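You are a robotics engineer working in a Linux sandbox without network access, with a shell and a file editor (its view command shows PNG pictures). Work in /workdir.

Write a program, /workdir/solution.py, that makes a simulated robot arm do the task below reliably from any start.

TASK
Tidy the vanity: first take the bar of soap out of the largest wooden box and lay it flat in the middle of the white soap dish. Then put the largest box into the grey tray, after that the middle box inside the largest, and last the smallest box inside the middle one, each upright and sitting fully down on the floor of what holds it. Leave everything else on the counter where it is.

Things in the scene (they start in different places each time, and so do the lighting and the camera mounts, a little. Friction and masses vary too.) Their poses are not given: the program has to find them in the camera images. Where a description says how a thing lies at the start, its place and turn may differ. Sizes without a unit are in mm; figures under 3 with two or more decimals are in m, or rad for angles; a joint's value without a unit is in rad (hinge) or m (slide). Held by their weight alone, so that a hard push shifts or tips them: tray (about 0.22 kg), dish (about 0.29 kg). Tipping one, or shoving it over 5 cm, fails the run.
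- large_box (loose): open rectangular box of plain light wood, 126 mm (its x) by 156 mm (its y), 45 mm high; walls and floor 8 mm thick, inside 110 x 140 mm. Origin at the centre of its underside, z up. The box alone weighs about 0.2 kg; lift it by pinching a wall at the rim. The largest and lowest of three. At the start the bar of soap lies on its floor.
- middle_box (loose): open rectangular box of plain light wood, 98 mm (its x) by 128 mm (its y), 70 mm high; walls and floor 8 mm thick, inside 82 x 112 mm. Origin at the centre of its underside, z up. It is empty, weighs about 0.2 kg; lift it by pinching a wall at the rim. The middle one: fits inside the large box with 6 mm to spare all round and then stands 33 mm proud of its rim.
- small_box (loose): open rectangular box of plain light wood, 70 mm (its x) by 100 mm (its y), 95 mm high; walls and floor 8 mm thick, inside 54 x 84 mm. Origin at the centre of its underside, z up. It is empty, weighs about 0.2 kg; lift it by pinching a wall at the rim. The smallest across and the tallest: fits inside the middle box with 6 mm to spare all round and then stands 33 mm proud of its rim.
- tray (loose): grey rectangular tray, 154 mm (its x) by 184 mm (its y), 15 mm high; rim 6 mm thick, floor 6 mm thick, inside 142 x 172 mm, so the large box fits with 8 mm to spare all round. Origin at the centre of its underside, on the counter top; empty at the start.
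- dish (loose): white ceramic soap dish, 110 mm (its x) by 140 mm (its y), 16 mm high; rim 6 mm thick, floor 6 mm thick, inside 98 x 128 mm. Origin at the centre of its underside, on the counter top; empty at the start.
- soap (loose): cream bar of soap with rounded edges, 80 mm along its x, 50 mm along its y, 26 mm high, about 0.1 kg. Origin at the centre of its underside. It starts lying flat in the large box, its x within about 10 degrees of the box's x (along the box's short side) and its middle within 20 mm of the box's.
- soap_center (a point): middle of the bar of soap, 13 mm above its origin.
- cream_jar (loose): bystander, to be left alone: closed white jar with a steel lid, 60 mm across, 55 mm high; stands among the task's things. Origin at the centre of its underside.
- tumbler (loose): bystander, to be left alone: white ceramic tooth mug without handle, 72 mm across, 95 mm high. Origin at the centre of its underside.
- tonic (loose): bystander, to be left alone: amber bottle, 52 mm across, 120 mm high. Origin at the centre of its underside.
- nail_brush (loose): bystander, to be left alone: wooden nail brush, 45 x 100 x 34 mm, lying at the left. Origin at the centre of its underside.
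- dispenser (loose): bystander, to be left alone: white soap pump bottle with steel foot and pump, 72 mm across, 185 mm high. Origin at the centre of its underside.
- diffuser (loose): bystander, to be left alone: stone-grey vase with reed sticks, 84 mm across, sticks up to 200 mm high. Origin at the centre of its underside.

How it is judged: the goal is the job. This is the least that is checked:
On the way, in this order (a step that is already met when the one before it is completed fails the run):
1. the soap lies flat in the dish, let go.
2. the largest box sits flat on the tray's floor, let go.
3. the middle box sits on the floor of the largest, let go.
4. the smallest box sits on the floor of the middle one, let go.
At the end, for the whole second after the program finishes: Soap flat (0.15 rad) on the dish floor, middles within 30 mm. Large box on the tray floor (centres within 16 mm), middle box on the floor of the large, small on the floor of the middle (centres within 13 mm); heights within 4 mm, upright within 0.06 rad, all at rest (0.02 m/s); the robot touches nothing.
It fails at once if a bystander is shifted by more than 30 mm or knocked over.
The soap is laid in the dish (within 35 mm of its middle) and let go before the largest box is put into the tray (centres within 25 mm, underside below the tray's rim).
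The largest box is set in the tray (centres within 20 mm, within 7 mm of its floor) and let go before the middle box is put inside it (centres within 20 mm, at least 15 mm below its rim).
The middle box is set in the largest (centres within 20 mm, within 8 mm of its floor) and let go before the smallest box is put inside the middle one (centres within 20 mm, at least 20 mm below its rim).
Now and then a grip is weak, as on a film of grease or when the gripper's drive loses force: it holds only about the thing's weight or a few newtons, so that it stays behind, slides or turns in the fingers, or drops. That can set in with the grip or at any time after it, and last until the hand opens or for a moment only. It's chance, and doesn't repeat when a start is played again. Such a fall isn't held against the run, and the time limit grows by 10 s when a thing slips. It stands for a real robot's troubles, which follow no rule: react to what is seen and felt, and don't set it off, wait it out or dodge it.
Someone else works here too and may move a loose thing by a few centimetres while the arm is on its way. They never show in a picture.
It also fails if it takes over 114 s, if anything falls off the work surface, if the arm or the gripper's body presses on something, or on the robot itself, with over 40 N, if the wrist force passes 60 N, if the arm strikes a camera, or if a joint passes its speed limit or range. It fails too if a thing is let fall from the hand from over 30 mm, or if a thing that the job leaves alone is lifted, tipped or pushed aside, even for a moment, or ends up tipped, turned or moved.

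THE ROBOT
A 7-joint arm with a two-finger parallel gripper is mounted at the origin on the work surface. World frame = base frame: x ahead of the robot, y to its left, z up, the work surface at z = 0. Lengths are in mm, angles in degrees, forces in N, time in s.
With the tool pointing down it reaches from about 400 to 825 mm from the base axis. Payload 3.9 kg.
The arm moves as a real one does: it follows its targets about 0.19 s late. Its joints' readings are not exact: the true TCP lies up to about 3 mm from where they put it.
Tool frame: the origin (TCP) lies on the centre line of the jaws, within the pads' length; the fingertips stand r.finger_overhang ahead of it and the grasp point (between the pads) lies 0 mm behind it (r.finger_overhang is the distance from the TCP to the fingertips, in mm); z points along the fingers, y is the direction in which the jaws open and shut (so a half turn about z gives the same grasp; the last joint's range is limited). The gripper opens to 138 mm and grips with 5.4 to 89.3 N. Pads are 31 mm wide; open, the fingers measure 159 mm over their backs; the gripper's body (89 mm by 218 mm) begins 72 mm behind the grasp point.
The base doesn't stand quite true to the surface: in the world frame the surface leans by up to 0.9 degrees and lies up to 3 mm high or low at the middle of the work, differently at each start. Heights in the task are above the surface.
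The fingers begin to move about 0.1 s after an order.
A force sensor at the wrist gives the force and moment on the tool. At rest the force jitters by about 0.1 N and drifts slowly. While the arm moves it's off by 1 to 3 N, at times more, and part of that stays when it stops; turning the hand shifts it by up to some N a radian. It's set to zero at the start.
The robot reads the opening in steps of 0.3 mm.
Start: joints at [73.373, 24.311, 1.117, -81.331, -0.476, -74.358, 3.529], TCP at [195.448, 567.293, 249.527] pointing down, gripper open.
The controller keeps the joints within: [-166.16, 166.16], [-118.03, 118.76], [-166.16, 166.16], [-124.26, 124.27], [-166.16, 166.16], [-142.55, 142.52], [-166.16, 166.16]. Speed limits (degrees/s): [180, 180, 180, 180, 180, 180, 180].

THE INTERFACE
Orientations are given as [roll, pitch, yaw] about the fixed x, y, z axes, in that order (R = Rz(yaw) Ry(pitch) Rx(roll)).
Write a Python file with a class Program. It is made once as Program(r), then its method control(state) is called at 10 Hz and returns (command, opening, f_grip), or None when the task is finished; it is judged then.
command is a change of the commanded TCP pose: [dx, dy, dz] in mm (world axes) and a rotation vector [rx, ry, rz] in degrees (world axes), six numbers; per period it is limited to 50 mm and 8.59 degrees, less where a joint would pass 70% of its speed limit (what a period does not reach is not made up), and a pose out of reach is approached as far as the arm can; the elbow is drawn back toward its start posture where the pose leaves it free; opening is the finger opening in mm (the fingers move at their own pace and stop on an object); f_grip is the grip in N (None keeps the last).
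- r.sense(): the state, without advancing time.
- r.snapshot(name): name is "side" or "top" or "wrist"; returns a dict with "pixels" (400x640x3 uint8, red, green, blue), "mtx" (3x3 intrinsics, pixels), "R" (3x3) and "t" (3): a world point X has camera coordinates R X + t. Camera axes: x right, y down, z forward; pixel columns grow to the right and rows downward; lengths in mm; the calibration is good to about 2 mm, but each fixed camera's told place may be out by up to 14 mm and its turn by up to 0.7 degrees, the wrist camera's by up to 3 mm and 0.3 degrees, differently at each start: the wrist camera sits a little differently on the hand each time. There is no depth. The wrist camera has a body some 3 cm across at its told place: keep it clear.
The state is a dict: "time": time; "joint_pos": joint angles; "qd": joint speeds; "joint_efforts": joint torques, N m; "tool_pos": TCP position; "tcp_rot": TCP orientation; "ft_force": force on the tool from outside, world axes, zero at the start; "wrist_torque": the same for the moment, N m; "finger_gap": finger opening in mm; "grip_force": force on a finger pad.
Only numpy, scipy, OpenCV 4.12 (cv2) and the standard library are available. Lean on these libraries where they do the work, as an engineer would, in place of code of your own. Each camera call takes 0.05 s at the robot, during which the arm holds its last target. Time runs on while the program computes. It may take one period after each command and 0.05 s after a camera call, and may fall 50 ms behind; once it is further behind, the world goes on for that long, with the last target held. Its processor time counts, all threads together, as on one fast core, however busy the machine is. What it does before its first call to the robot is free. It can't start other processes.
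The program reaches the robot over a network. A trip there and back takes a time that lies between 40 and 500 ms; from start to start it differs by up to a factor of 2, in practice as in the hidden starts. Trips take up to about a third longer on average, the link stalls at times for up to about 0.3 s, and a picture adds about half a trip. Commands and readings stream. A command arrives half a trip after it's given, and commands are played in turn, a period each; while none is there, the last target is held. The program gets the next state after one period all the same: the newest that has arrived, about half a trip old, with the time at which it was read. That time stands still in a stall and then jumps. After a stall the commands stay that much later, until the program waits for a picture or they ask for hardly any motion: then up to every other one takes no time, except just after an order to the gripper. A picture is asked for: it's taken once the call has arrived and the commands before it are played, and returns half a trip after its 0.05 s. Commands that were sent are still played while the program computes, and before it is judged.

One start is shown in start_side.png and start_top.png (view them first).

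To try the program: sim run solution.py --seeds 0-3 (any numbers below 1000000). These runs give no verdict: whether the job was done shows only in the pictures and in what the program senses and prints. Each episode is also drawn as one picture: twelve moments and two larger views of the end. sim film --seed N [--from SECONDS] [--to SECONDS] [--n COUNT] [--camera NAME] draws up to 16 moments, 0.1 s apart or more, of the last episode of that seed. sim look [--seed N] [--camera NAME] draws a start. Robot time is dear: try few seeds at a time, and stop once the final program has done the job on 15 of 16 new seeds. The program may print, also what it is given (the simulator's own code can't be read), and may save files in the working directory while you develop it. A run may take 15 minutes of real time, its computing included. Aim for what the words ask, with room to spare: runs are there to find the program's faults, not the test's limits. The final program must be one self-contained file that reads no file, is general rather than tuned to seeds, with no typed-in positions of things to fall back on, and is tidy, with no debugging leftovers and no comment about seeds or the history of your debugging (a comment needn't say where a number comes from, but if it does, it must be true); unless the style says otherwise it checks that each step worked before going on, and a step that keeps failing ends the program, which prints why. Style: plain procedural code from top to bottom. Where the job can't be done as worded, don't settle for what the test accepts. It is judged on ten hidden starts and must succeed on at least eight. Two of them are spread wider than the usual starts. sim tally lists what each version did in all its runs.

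View /workdir/start_side.png

View /workdir/start_top.png

```bash
cd /workdir; ls -la; sim --help; sim run --help; sim look --help; sim film --help; nproc; python3 -c "import cv2, scipy, numpy; print(cv2.__version__, scipy.__version__, numpy.__version__)"
```

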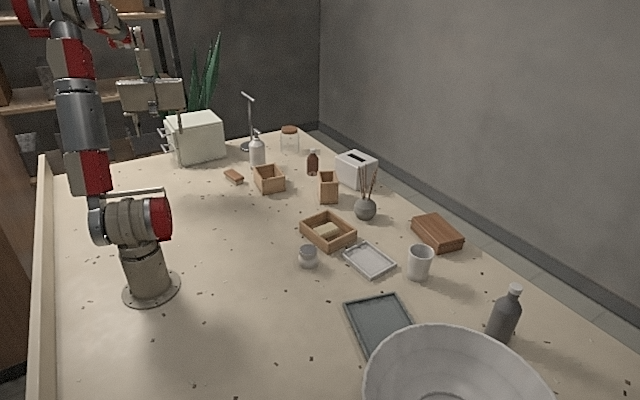

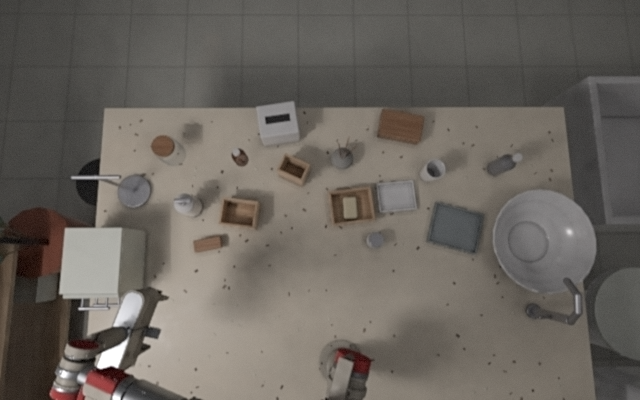

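```text
total 676
drwxr-xr-x  3 agent agent   4096 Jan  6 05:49 .
drwxr-xr-x 23 root  root    4096 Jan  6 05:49 ..
drwxr-xr-x  2 agent agent   4096 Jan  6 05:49 pics
-rw-r--r--  1 agent agent 365099 Jan  1  1970 start_side.png
-rw-r--r--  1 agent agent 310393 Jan  1  1970 start_top.png
usage: sim [-h] {run,look,film,tally} ...

positional arguments:
  {run,look,film,tally}

options:
  -h, --help            show this help message and exit
usage: sim run [-h] [--seeds SEEDS] [--film] program

positional arguments:
  program

options:
  -h, --help     show this help message and exit
  --seeds SEEDS
  --film
usage: sim look [-h] [--seed SEED] [--camera CAMERA]

options:
  -h, --help       show this help message and exit
  --seed SEED
  --camera CAMERA
usage: sim film [-h] [--seed SEED] [--from START] [--to STOP] [--n N]
                [--camera CAMERA]

options:
  -h, --help       show this help message and exit
  --seed SEED
  --from START
  --to STOP
  --n N
  --camera CAMERA
4
4.12.0 1.16.1 2.3.5
```

```bash
cd /workdir; for s in 1 2 3 4 5 6; do sim look --seed $s --camera top; done; sim look --seed 1 --camera wrist; sim look --seed 1 --camera side; ls -la pics; sim tally
```

```text
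picture: /workdir/pics/look_1.png
picture: /workdir/pics/look_2.png
picture: /workdir/pics/look_3.png
picture: /workdir/pics/look_4.png
picture: /workdir/pics/look_5.png
picture: /workdir/pics/look_6.png
picture: /workdir/pics/look_7.png
picture: /workdir/pics/look_8.png
total 2496
drwxr-xr-x 2 agent agent   4096 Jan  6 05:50 .
drwxr-xr-x 3 agent agent   4096 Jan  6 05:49 ..
-rw-r--r-- 1 agent agent 306125 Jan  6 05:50 look_1.png
-rw-r--r-- 1 agent agent 310842 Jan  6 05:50 look_2.png
-rw-r--r-- 1 agent agent 314184 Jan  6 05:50 look_3.png
-rw-r--r-- 1 agent agent 306406 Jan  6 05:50 look_4.png
-rw-r--r-- 1 agent agent 311616 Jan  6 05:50 look_5.png
-rw-r--r-- 1 agent agent 301118 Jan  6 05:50 look_6.png
-rw-r--r-- 1 agent agent 303197 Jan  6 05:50 look_7.png
-rw-r--r-- 1 agent agent 378129 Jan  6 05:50 look_8.png
no runs yet
```

```bash
cd /workdir; cat > mont.py <<'E'
import cv2,sys,numpy as np
out=sys.argv[1]; cols=int(sys.argv[2]); ims=[cv2.imread(f) for f in sys.argv[3:]]
while len(ims)%cols: ims.append(ims[0]*0)
cv2.imwrite(out,np.vstack([np.hstack(ims[i:i+cols]) for i in range(0,len(ims),cols)]))
E
python3 mont.py m.png 2 pics/look_[1-8].png
```

View /workdir/m.png

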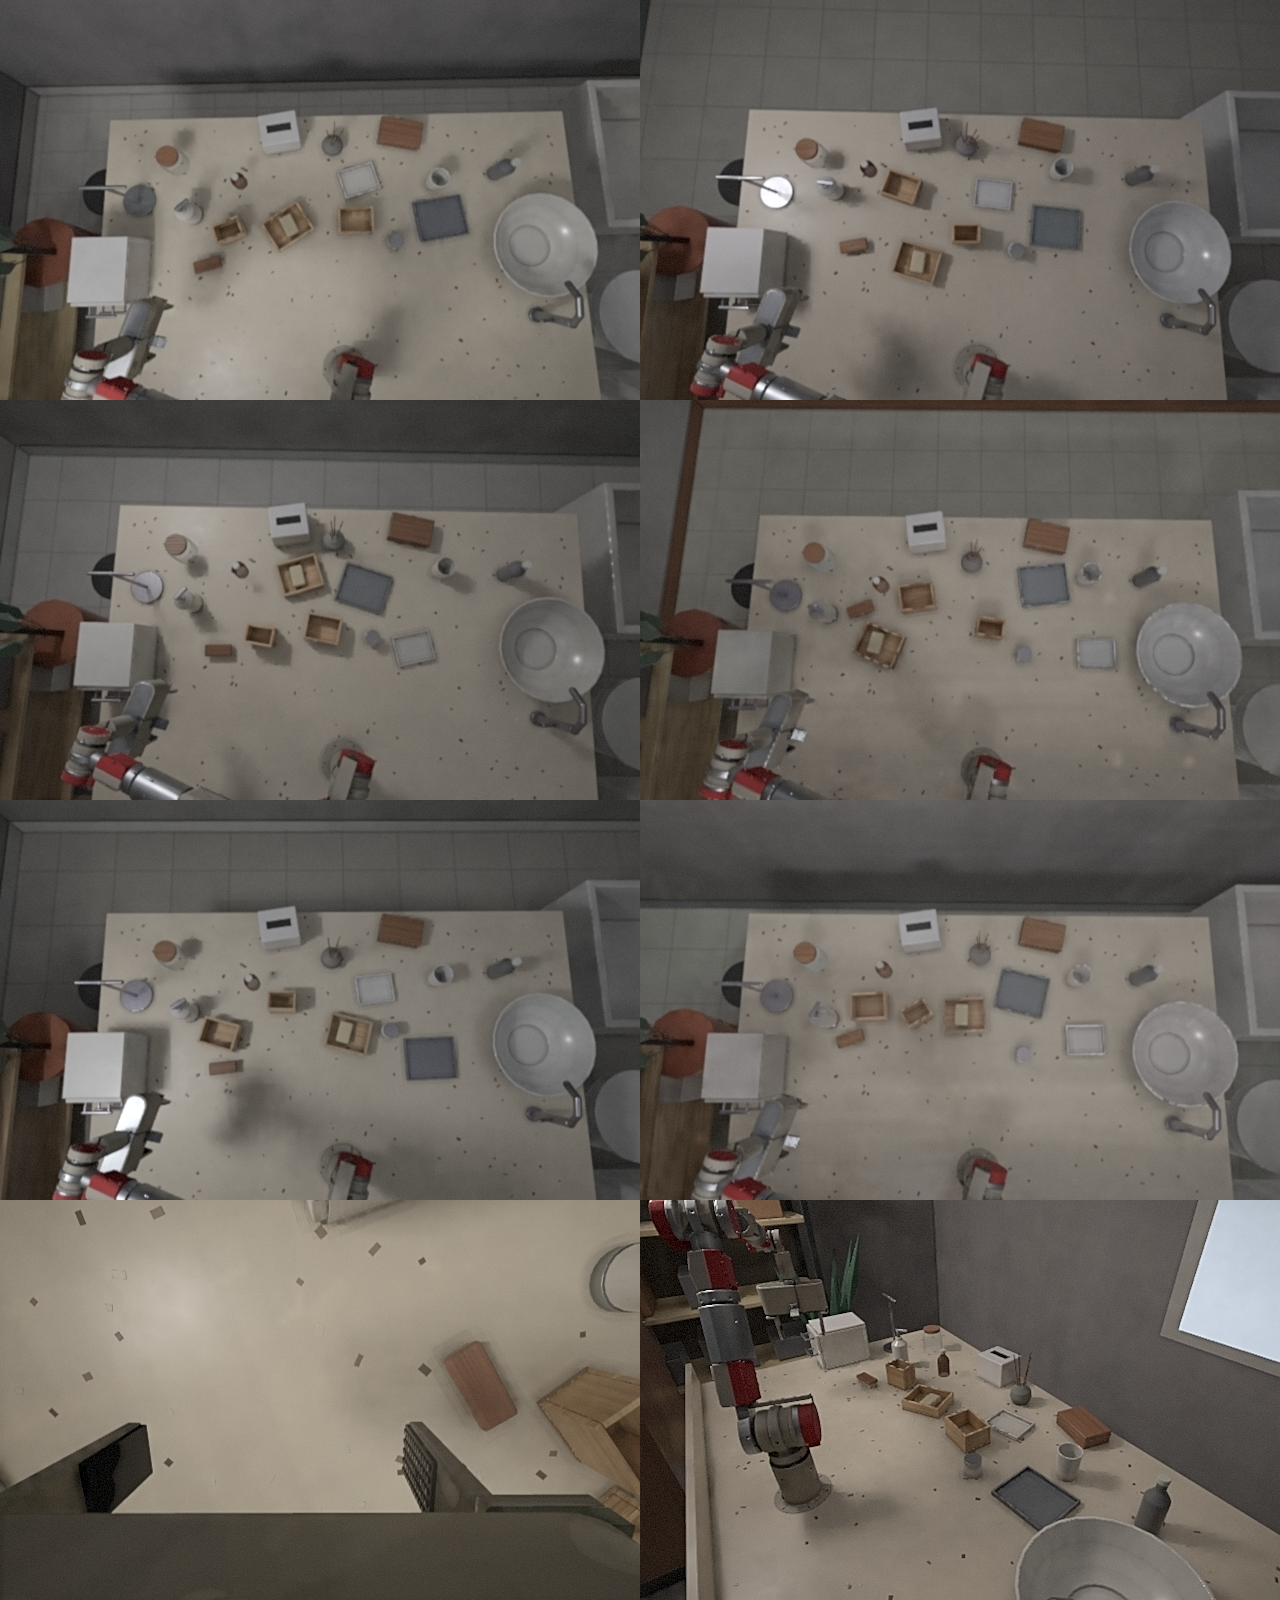

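```bash
cd /workdir; mkdir -p data; cat > probe.py <<'E'
import numpy as np, pickle, time
from scipy.spatial.transform import Rotation as Ro
np.set_printoptions(precision=3,suppress=True)
class Program:
    def __init__(s,r):
        s.r=r; s.k=0
        print([a for a in dir(r) if not a.startswith('_')], r.finger_overhang)
        st=r.sense(); print(st)
        for n in ['top','side','wrist']:
            c=r.snapshot(n); print(n,c.keys(),c['mtx'],c['R'],-c['R'].T@c['t'], r.sense()['time'])
        Rt=Ro.from_euler('xyz',st['tcp_rot'],degrees=True).as_matrix()
        print(Rt, 'cam in tool',Rt.T@(-c['R'].T@c['t']-st['tool_pos']),Rt.T@c['R'].T)
    def control(s,st):
        s.k+=1
        print(s.k,round(st['time'],3),np.array(st['tool_pos']),np.array(st['ft_force']),st['finger_gap'],st['grip_force'])
        if s.k>30: return None
        return ([0,0,10 if s.k<6 else 0,0,0,0],138 if s.k<10 else 0,20)
E
sim run probe.py --seeds 1
```

```text
seed 1: ran (5.7 s)
  peaks (forces smoothed over 0.04 s; joint_speed as a share of its limit): {'wrist_N': 1.19, 'joint_speed': 0.07}
  printed:
    ['PlanningError', 'finger_overhang', 'sense', 'snapshot'] 11.0
    {'time': 0.0, 'joint_pos': array([ 73.664,  24.313,   1.508, -81.347,  -0.191, -74.457,   3.623]), 'qd': array([-0.243, -0.041, -0.06 ,  0.25 , -0.553,  0.136, -0.455]), 'joint_efforts': array([ -0.417, -41.867,  -1.772,  19.476,  -0.801,  -0.059,   0.047]), 'tool_pos': array([187.46 , 569.526, 248.95 ]), 'tcp_rot': array([-179.571,    0.137,   71.467]), 'ft_force': array([0., 0., 0.]), 'wrist_torque': array([ 0.003, -0.006,  0.002]), 'grip_force': 0.0, 'finger_gap': 137.6}
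    top dict_keys(['pixels', 'mtx', 'R', 't']) [[367.709   0.    315.453]
     [  0.    367.709 202.835]
     [  0.      0.      1.   ]] [[-0.02  -1.    -0.009]
     [-0.989  0.021 -0.144]
     [ 0.144  0.006 -0.99 ]] [ 384.149  102.837 1382.57 ] 0.2833
    side dict_keys(['pixels', 'mtx', 'R', 't']) [[373.19    0.    318.889]
     [  0.    373.19  199.848]
     [  0.      0.      1.   ]] [[ 0.845 -0.534 -0.035]
     [-0.317 -0.447 -0.837]
     [ 0.431  0.718 -0.547]] [   2.857 -885.399  780.851] 0.6917
    wrist dict_keys(['pixels', 'mtx', 'R', 't']) [[348.954   0.    324.448]
     [  0.    348.954 196.054]
     [  0.      0.      1.   ]] [[ 0.948 -0.318 -0.008]
     [-0.306 -0.919  0.249]
     [-0.087 -0.234 -0.968]] [235.114 630.281 414.783] 1.0917
    [[ 0.318  0.948 -0.008]
     [ 0.948 -0.318  0.   ]
     [-0.002 -0.007 -1.   ]] cam in tool [  72.354   24.628 -166.195] [[ 0.    -0.969 -0.247]
     [ 1.     0.    -0.001]
     [ 0.001 -0.247  0.969]]
    1 1.092 [187.859 569.468 249.072] [0.505 0.161 0.131] 137.6 0.0
    2 1.15 [187.768 569.509 249.072] [ 0.456  0.183 -0.084] 137.6 0.0
    3 1.308 [187.784 569.509 249.095] [0.576 0.21  0.313] 137.6 0.0
    4 1.425 [187.808 569.483 249.089] [ 0.898  0.105 -0.228] 137.6 0.0
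    5 1.483 [187.86  569.642 250.135] [ 1.013  0.197 -0.64 ] 137.6 0.0
    6 1.575 [188.717 569.678 256.063] [ 0.46   0.807 -1.236] 137.6 0.0
    7 1.725 [191.886 568.934 269.82 ] [-0.049 -0.259  0.085] 137.6 0.0
    8 1.808 [193.259 568.335 276.954] [0.172 0.78  0.398] 137.6 0.0
    9 1.925 [194.941 567.569 287.415] [ 1.47  -0.316  0.46 ] 137.6 0.0
    10 2.017 [196.16  567.361 294.831] [0.699 0.04  0.693] 137.6 0.0
    11 2.125 [196.55  566.883 298.102] [0.619 0.089 0.038] 137.6 0.0
    12 2.2 [196.667 566.665 298.761] [ 0.821 -0.08  -0.605] 137.6 0.0
    13 2.308 [196.753 566.58  299.185] [ 0.802 -0.001 -0.176] 137.6 0.0
    14 2.383 [196.694 566.634 299.273] [ 0.99  -0.013 -0.231] 137.6 0.0
    15 2.525 [195.913 567.043 299.316] [ 0.647  0.173 -0.227] 110.4 0.0
    16 2.625 [195.628 567.187 299.301] [ 0.569  0.247 -0.266] 83.52000000000001 0.0
    17 2.7 [195.538 567.235 299.294] [ 0.591  0.051 -0.21 ] 63.36 0.0
    18 2.8 [195.375 567.296 299.297] [ 0.52   0.136 -0.286] 36.160000000000004 0.0
    19 2.925 [195.326 567.333 299.519] [ 0.284  0.073 -0.264] 5.44 0.0
    20 3.025 [195.239 567.344 299.736] [ 0.557 -0.102 -0.182] 0.64 0.0
    21 3.125 [195.38  567.31  299.737] [ 0.36   0.097 -0.047] 0.32 0.0
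    22 3.175 [195.513 567.25  299.741] [ 0.567  0.015 -0.236] 0.32 0.0
    23 3.275 [195.637 567.222 299.74 ] [ 0.612  0.069 -0.233] 0.32 0.0
    24 3.35 [195.631 567.225 299.728] [ 0.425 -0.122 -0.139] 0.32 0.0
    25 3.525 [195.594 567.255 299.751] [ 0.456  0.099 -0.088] 0.32 0.0
    26 3.625 [195.578 567.262 299.703] [ 0.593  0.123 -0.251] 0.32 0.0
    27 3.708 [195.576 567.275 299.734] [ 0.623  0.224 -0.35 ] 0.32 0.0
    28 3.825 [195.526 567.297 299.737] [ 0.566  0.235 -0.368] 0.32 0.0
    29 3.925 [195.466 567.32  299.719] [ 0.53   0.165 -0.253] 0.32 0.0
    30 4.025 [195.448 567.33  299.711] [ 0.296  0.175 -0.243] 0.32 0.0
    31 4.125 [195.432 567.347 299.711] [ 0.443  0.218 -0.328] 0.32 0.0
seed 1 drawn, picture: /workdir/pics/film_1_1.png
1 run
```

```bash
cd /workdir; cat > probe.py <<'E'
import numpy as np, pickle, time
from scipy.spatial.transform import Rotation as Ro
np.set_printoptions(precision=2,suppress=True,linewidth=200)
class Program:
    def __init__(s,r):
        s.r=r; s.g=s.run(); s.st=None; s.log=[]
    def move(s,p,yaw,op):
        d=np.array(p)-s.p; dy=yaw-s.yaw
        n=int(np.ceil(max(np.linalg.norm(d)/25,abs(dy)/5,4)))
        u=np.diff((1-np.cos(np.linspace(0,np.pi,n+1)))/2)
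        for a in list(u)+[0]*8:
            s.p=s.p+d*a; s.yaw+=dy*a
            s.log.append((s.p.copy(),s.yaw,s.st))
            yield (list(d*a)+[0,0,dy*a],op,20)
    def run(s):
        r=s.r; D={'top':r.snapshot('top'),'side':r.snapshot('side'),'w':[]}
        s.p=np.array([195.448,567.293,249.527]); s.yaw=71.5
        for p,yaw,op in [((560,300,260),90,138),((600,60,260),90,70),((600,-200,260),90,30),((560,-200,260),0,0),((560,150,260),0,138)]:
            yield from s.move(p,yaw,op)
            c=r.snapshot('wrist'); st=r.sense(); D['w'].append((c,st))
            print(p,st['time'],st['tool_pos'],st['tcp_rot'],st['joint_pos'],st['ft_force'])
        D['log']=s.log
        pickle.dump(D,open('/workdir/data/p_%d.pkl'%(time.time()*1000),'wb'))
    def control(s,st):
        s.st=st
        return next(s.g,None)
E
sim run probe.py --seeds 1-4; ls data
```

```text
seed 1: ran (15.61 s)
  peaks (forces smoothed over 0.04 s; joint_speed as a share of its limit): {'wrist_N': 3.51, 'joint_speed': 0.4}
  printed:
    (560, 300, 260) 3.8667 [560.11 300.39 259.81] [-179.98    0.01   89.54] [ 31.18  28.26  -0.03 -73.73   0.02 -78.03 -58.39] [ 0.76  0.51 -0.71]
    (600, 60, 260) 6.125 [600.    58.12 259.98] [-179.96   -0.04   89.31] [  9.96  24.82  -2.02 -79.21   0.92 -76.01 -81.4 ] [ 0.88  0.4  -0.08]
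    (600, -200, 260) 8.475 [ 600.59 -200.01  259.56] [-179.99   -0.02   89.51] [ -14.39   28.23   -1.73  -73.93    0.86  -77.86 -105.61] [1.   0.12 0.03]
    (560, -200, 260) 11.5167 [ 559.99 -200.02  260.05] [-179.99   -0.01   -0.52] [ -9.44  25.49 -10.75 -79.15   4.76 -75.79 -19.82] [ 0.22 -0.26  0.02]
    (560, 150, 260) 14.1917 [560.06 149.88 259.87] [180.     0.    -0.52] [ 18.68  22.01  -0.65 -83.37   0.25 -74.62  18.53] [-0.18  0.1  -0.02]
seed 2: ran (15.43 s)
  peaks (forces smoothed over 0.04 s; joint_speed as a share of its limit): {'wrist_N': 2.82, 'joint_speed': 0.4}
  printed:
    (560, 300, 260) 3.7333 [559.78 301.13 259.84] [179.99   0.02  89.62] [ 31.29  28.26  -0.07 -73.73   0.02 -78.01 -58.4 ] [-0.01 -0.42 -0.6 ]
    (600, 60, 260) 6.05 [599.98  60.66 260.02] [179.99  -0.01  89.57] [ 10.23  24.83  -2.04 -79.21   0.89 -75.97 -81.4 ] [-0.31  0.3  -0.13]
    (600, -200, 260) 8.3833 [ 600.56 -199.98  259.59] [-179.99   -0.02   89.51] [ -14.39   28.23   -1.74  -73.93    0.86  -77.86 -105.61] [-0.01  0.12 -0.44]
    (560, -200, 260) 11.4167 [ 559.98 -200.05  260.06] [-180.     -0.01   -0.53] [ -9.47  25.48 -10.72 -79.16   4.74 -75.79 -19.8 ] [ 0.15 -0.29 -0.51]
    (560, 150, 260) 14.0 [560.   150.11 259.88] [179.99   0.    -0.5 ] [ 18.71  22.02  -0.66 -83.37   0.25 -74.62  18.53] [-0.14 -0.36 -0.72]
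seed 3: ran (15.9 s)
  peaks (forces smoothed over 0.04 s; joint_speed as a share of its limit): {'wrist_N': 3.8, 'joint_speed': 0.39}; upsets: ['dish was moved 25 mm at 10.3 s']
  printed:
    (560, 300, 260) 3.9083 [560.34 300.25 259.85] [-180.     -0.01   89.51] [ 31.16  28.26  -0.04 -73.72   0.03 -78.02 -58.39] [-0.52  0.03 -0.97]
    (600, 60, 260) 6.2 [600.02  59.98 259.99] [-180.     -0.05   89.48] [ 10.12  24.82  -2.   -79.21   0.91 -75.98 -81.4 ] [-0.26 -0.09 -0.54]
    (600, -200, 260) 8.6083 [ 600.75 -199.38  259.54] [-179.97   -0.01   89.57] [ -14.32   28.24   -1.74  -73.93    0.84  -77.87 -105.6 ] [ 0.14  0.03 -1.37]
    (560, -200, 260) 11.7417 [ 559.98 -200.03  260.05] [-180.     -0.01   -0.52] [ -9.48  25.48 -10.7  -79.16   4.73 -75.79 -19.8 ] [-0.13 -0.24 -1.09]
    (560, 150, 260) 14.4583 [559.97 150.15 259.86] [179.99   0.01  -0.49] [ 18.71  22.02  -0.65 -83.37   0.25 -74.62  18.53] [-0.15 -0.26 -0.88]
seed 4: ran (15.72 s)
  peaks (forces smoothed over 0.04 s; joint_speed as a share of its limit): {'wrist_N': 2.82, 'joint_speed': 0.4}
  printed:
    (560, 300, 260) 3.925 [559.22 302.19 259.94] [-180.     -0.01   89.72] [ 31.38  28.25  -0.06 -73.72   0.03 -78.02 -58.4 ] [ 0.29  0.35 -0.  ]
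    (600, 60, 260) 6.2667 [600.13  59.48 259.96] [179.99  -0.05  89.43] [ 10.07  24.82  -2.   -79.22   0.92 -75.96 -81.4 ] [ 0.11 -0.06  0.08]
    (600, -200, 260) 8.5917 [ 600.52 -199.94  259.56] [-179.98   -0.03   89.51] [ -14.38   28.23   -1.74  -73.93    0.86  -77.87 -105.61] [ 0.15  0.21 -0.39]
    (560, -200, 260) 11.625 [ 559.99 -200.04  260.05] [-180.     -0.01   -0.53] [ -9.44  25.49 -10.75 -79.15   4.76 -75.79 -19.81] [-0.06  1.22  0.13]
    (560, 150, 260) 14.3167 [560.06 149.9  259.85] [180.     0.01  -0.52] [ 18.68  22.02  -0.65 -83.37   0.25 -74.62  18.53] [ 0.18  1.18 -0.08]
seed 1 drawn, picture: /workdir/pics/film_5_1.png
seed 2 drawn, picture: /workdir/pics/film_5_2.png
seed 3 drawn, picture: /workdir/pics/film_5_3.png
seed 4 drawn, picture: /workdir/pics/film_5_4.png
4 run
p_1799214771950.pkl
p_1799214773403.pkl
p_1799214773418.pkl
p_1799214773861.pkl
```

```bash
cd /workdir; cat > v.py <<'E'
import pickle,glob,cv2,numpy as np
fs=sorted(glob.glob('data/p_*.pkl'))
rows=[]
for f in fs:
    D=pickle.load(open(f,'rb'))
    rows.append(np.hstack([c['pixels'] for c,_ in D['w'][:3]]))
    print(D['top']['mtx'].ravel(),D['w'][0][0]['mtx'].ravel())
cv2.imwrite('m.png',np.vstack(rows)[...,::-1])
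import matplotlib
E
python3 v.py
```

View /workdir/m.png

```text
[367.70907144   0.         315.45290876   0.         367.70907144
 202.83501074   0.           0.           1.        ] [348.9542774    0.         324.44791145   0.         348.9542774
 196.0540153    0.           0.           1.        ]
[367.70907144   0.         315.45290876   0.         367.70907144
 202.83501074   0.           0.           1.        ] [348.9542774    0.         324.44791145   0.         348.9542774
 196.0540153    0.           0.           1.        ]
[367.70907144   0.         315.45290876   0.         367.70907144
 202.83501074   0.           0.           1.        ] [348.9542774    0.         324.44791145   0.         348.9542774
 196.0540153    0.           0.           1.        ]
[367.70907144   0.         315.45290876   0.         367.70907144
 202.83501074   0.           0.           1.        ] [348.9542774    0.         324.44791145   0.         348.9542774
 196.0540153    0.           0.           1.        ]
Traceback (most recent call last):
  File "/workdir/v.py", line 9, in <module>
    import matplotlib
ModuleNotFoundError: No module named 'matplotlib'
```

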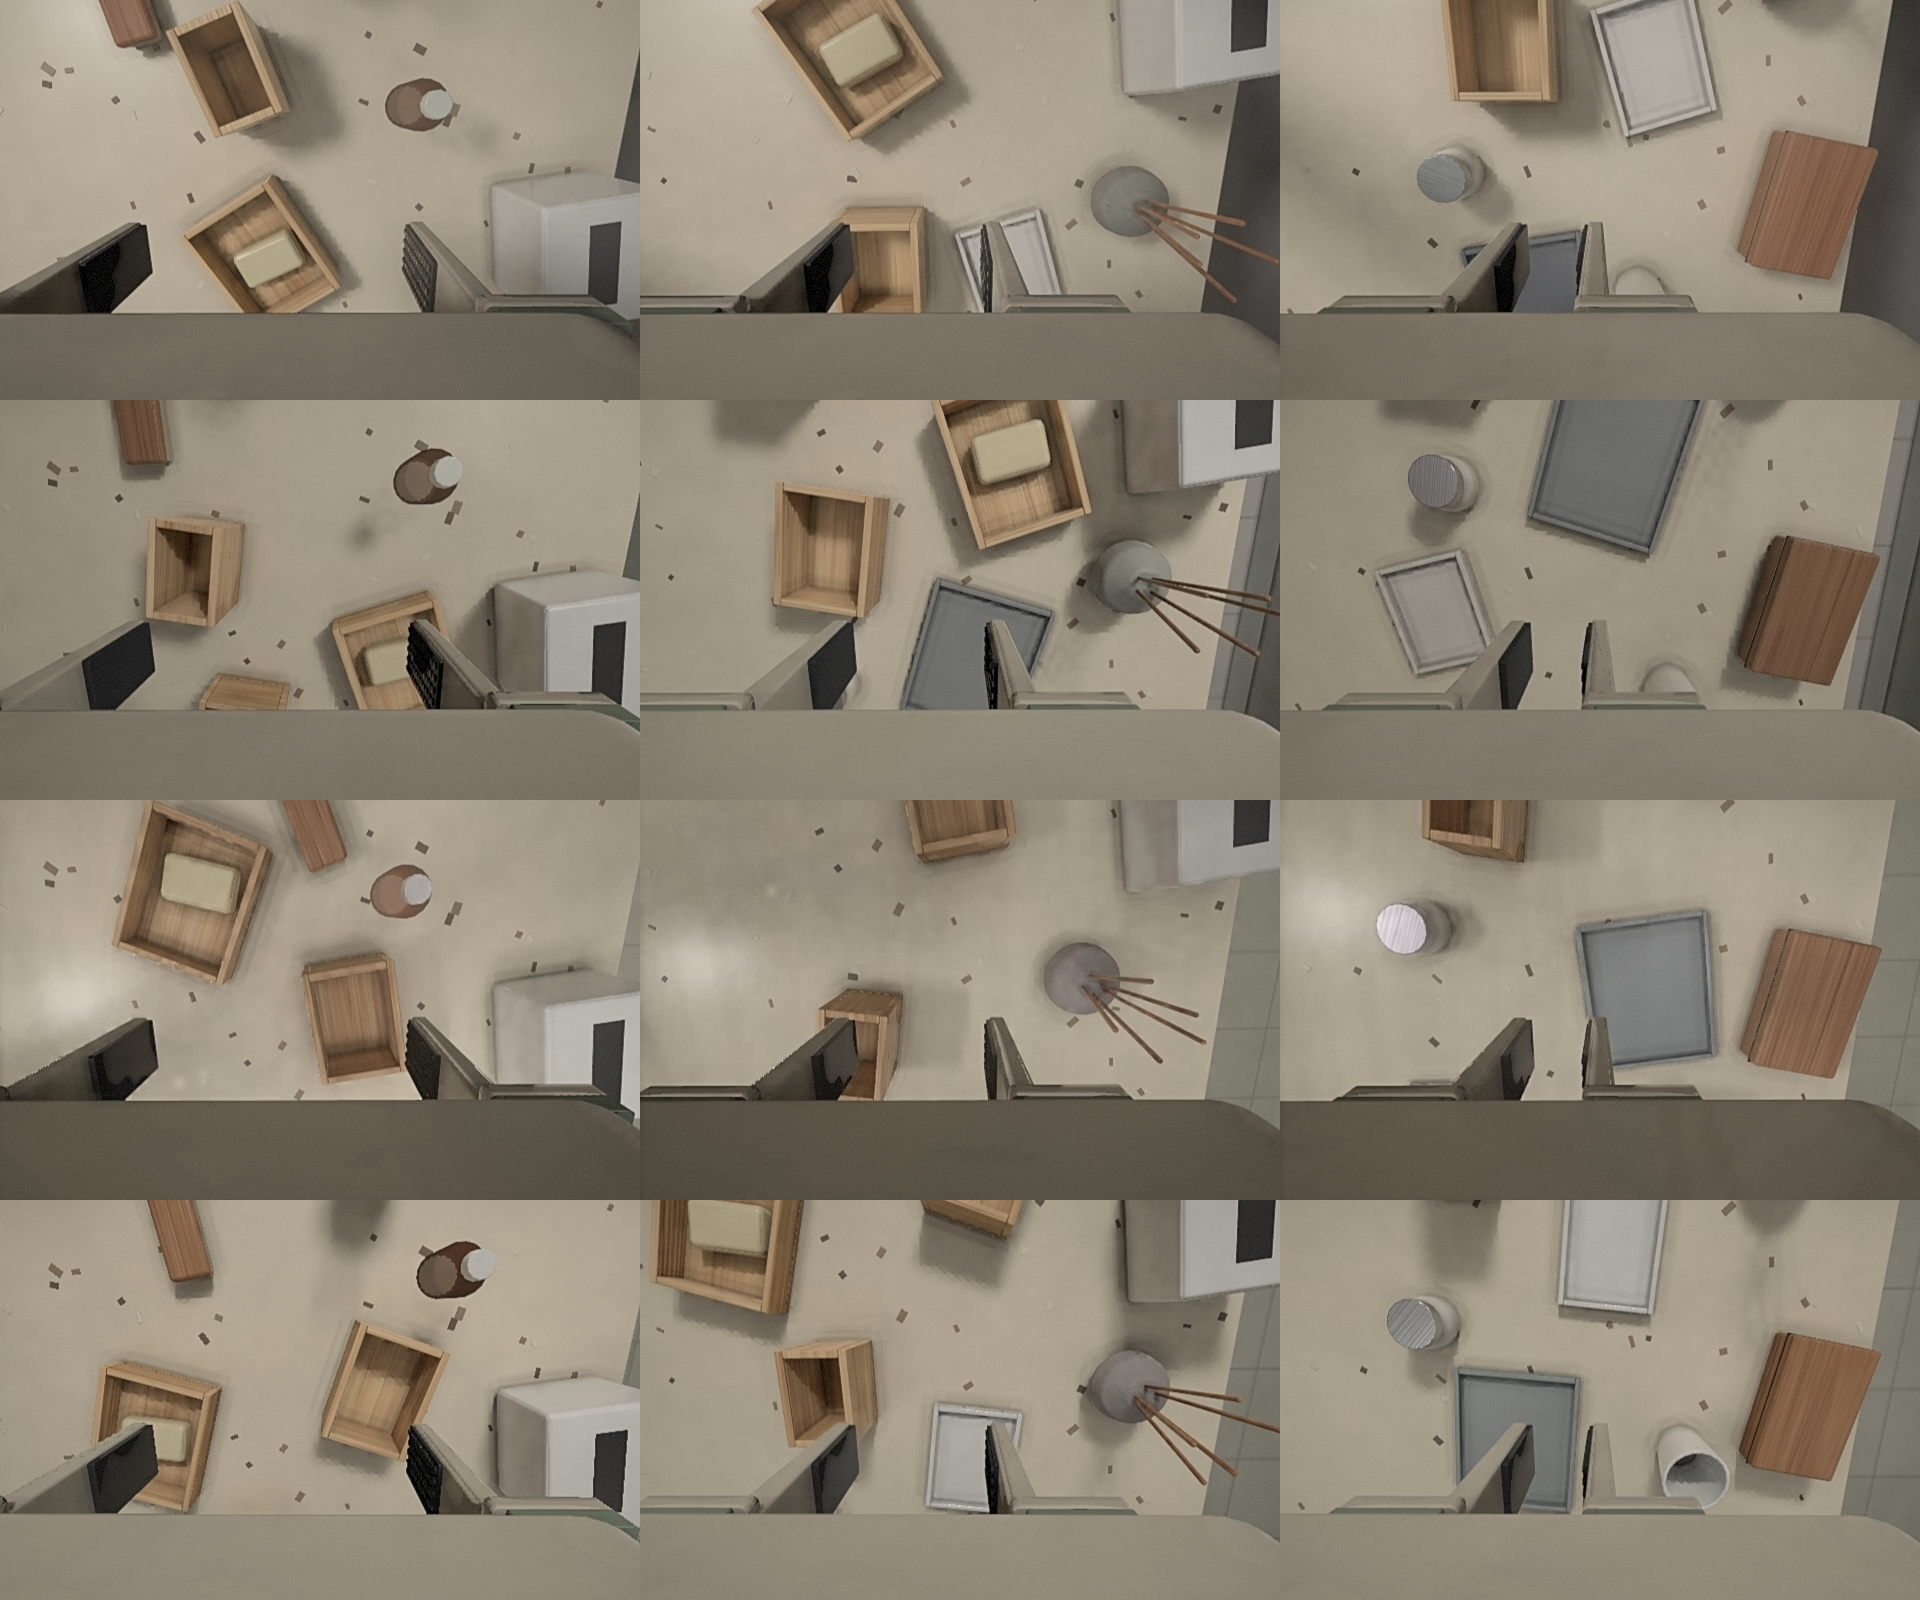

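```bash
cd /workdir; cat > v.py <<'E'
import pickle,glob,cv2,numpy as np
fs=sorted(glob.glob('data/p_*.pkl'))
def ch(px,ref=None):
    L=np.log(cv2.GaussianBlur(px.astype(np.float32),(0,0),0.8)+4)
    a=L[...,0]-L[...,2]; b=L[...,1]-(L[...,0]+L[...,2])/2
    a0=np.median(a[120:300,150:480]);b0=np.median(b[120:300,150:480]); print(a0,b0)
    return cv2.applyColorMap(np.clip(128+(a-a0)*300,0,255).astype(np.uint8),cv2.COLORMAP_TURBO),cv2.applyColorMap(np.clip(128+(b-b0)*1200,0,255).astype(np.uint8),cv2.COLORMAP_TURBO)
rows=[]
for f in fs[:2]:
    D=pickle.load(open(f,'rb'))
    for c in [D['top'],D['w'][1][0]]:
        rows.append(np.hstack([c['pixels'][...,::-1],*ch(c['pixels'])]))
cv2.imwrite('m.png',np.vstack(rows))
E
python3 v.py
```

View /workdir/m.png

```text
0.12434173 0.016305208
0.17585039 0.02610755
0.11957741 0.0131697655
0.17993903 0.030910969
```

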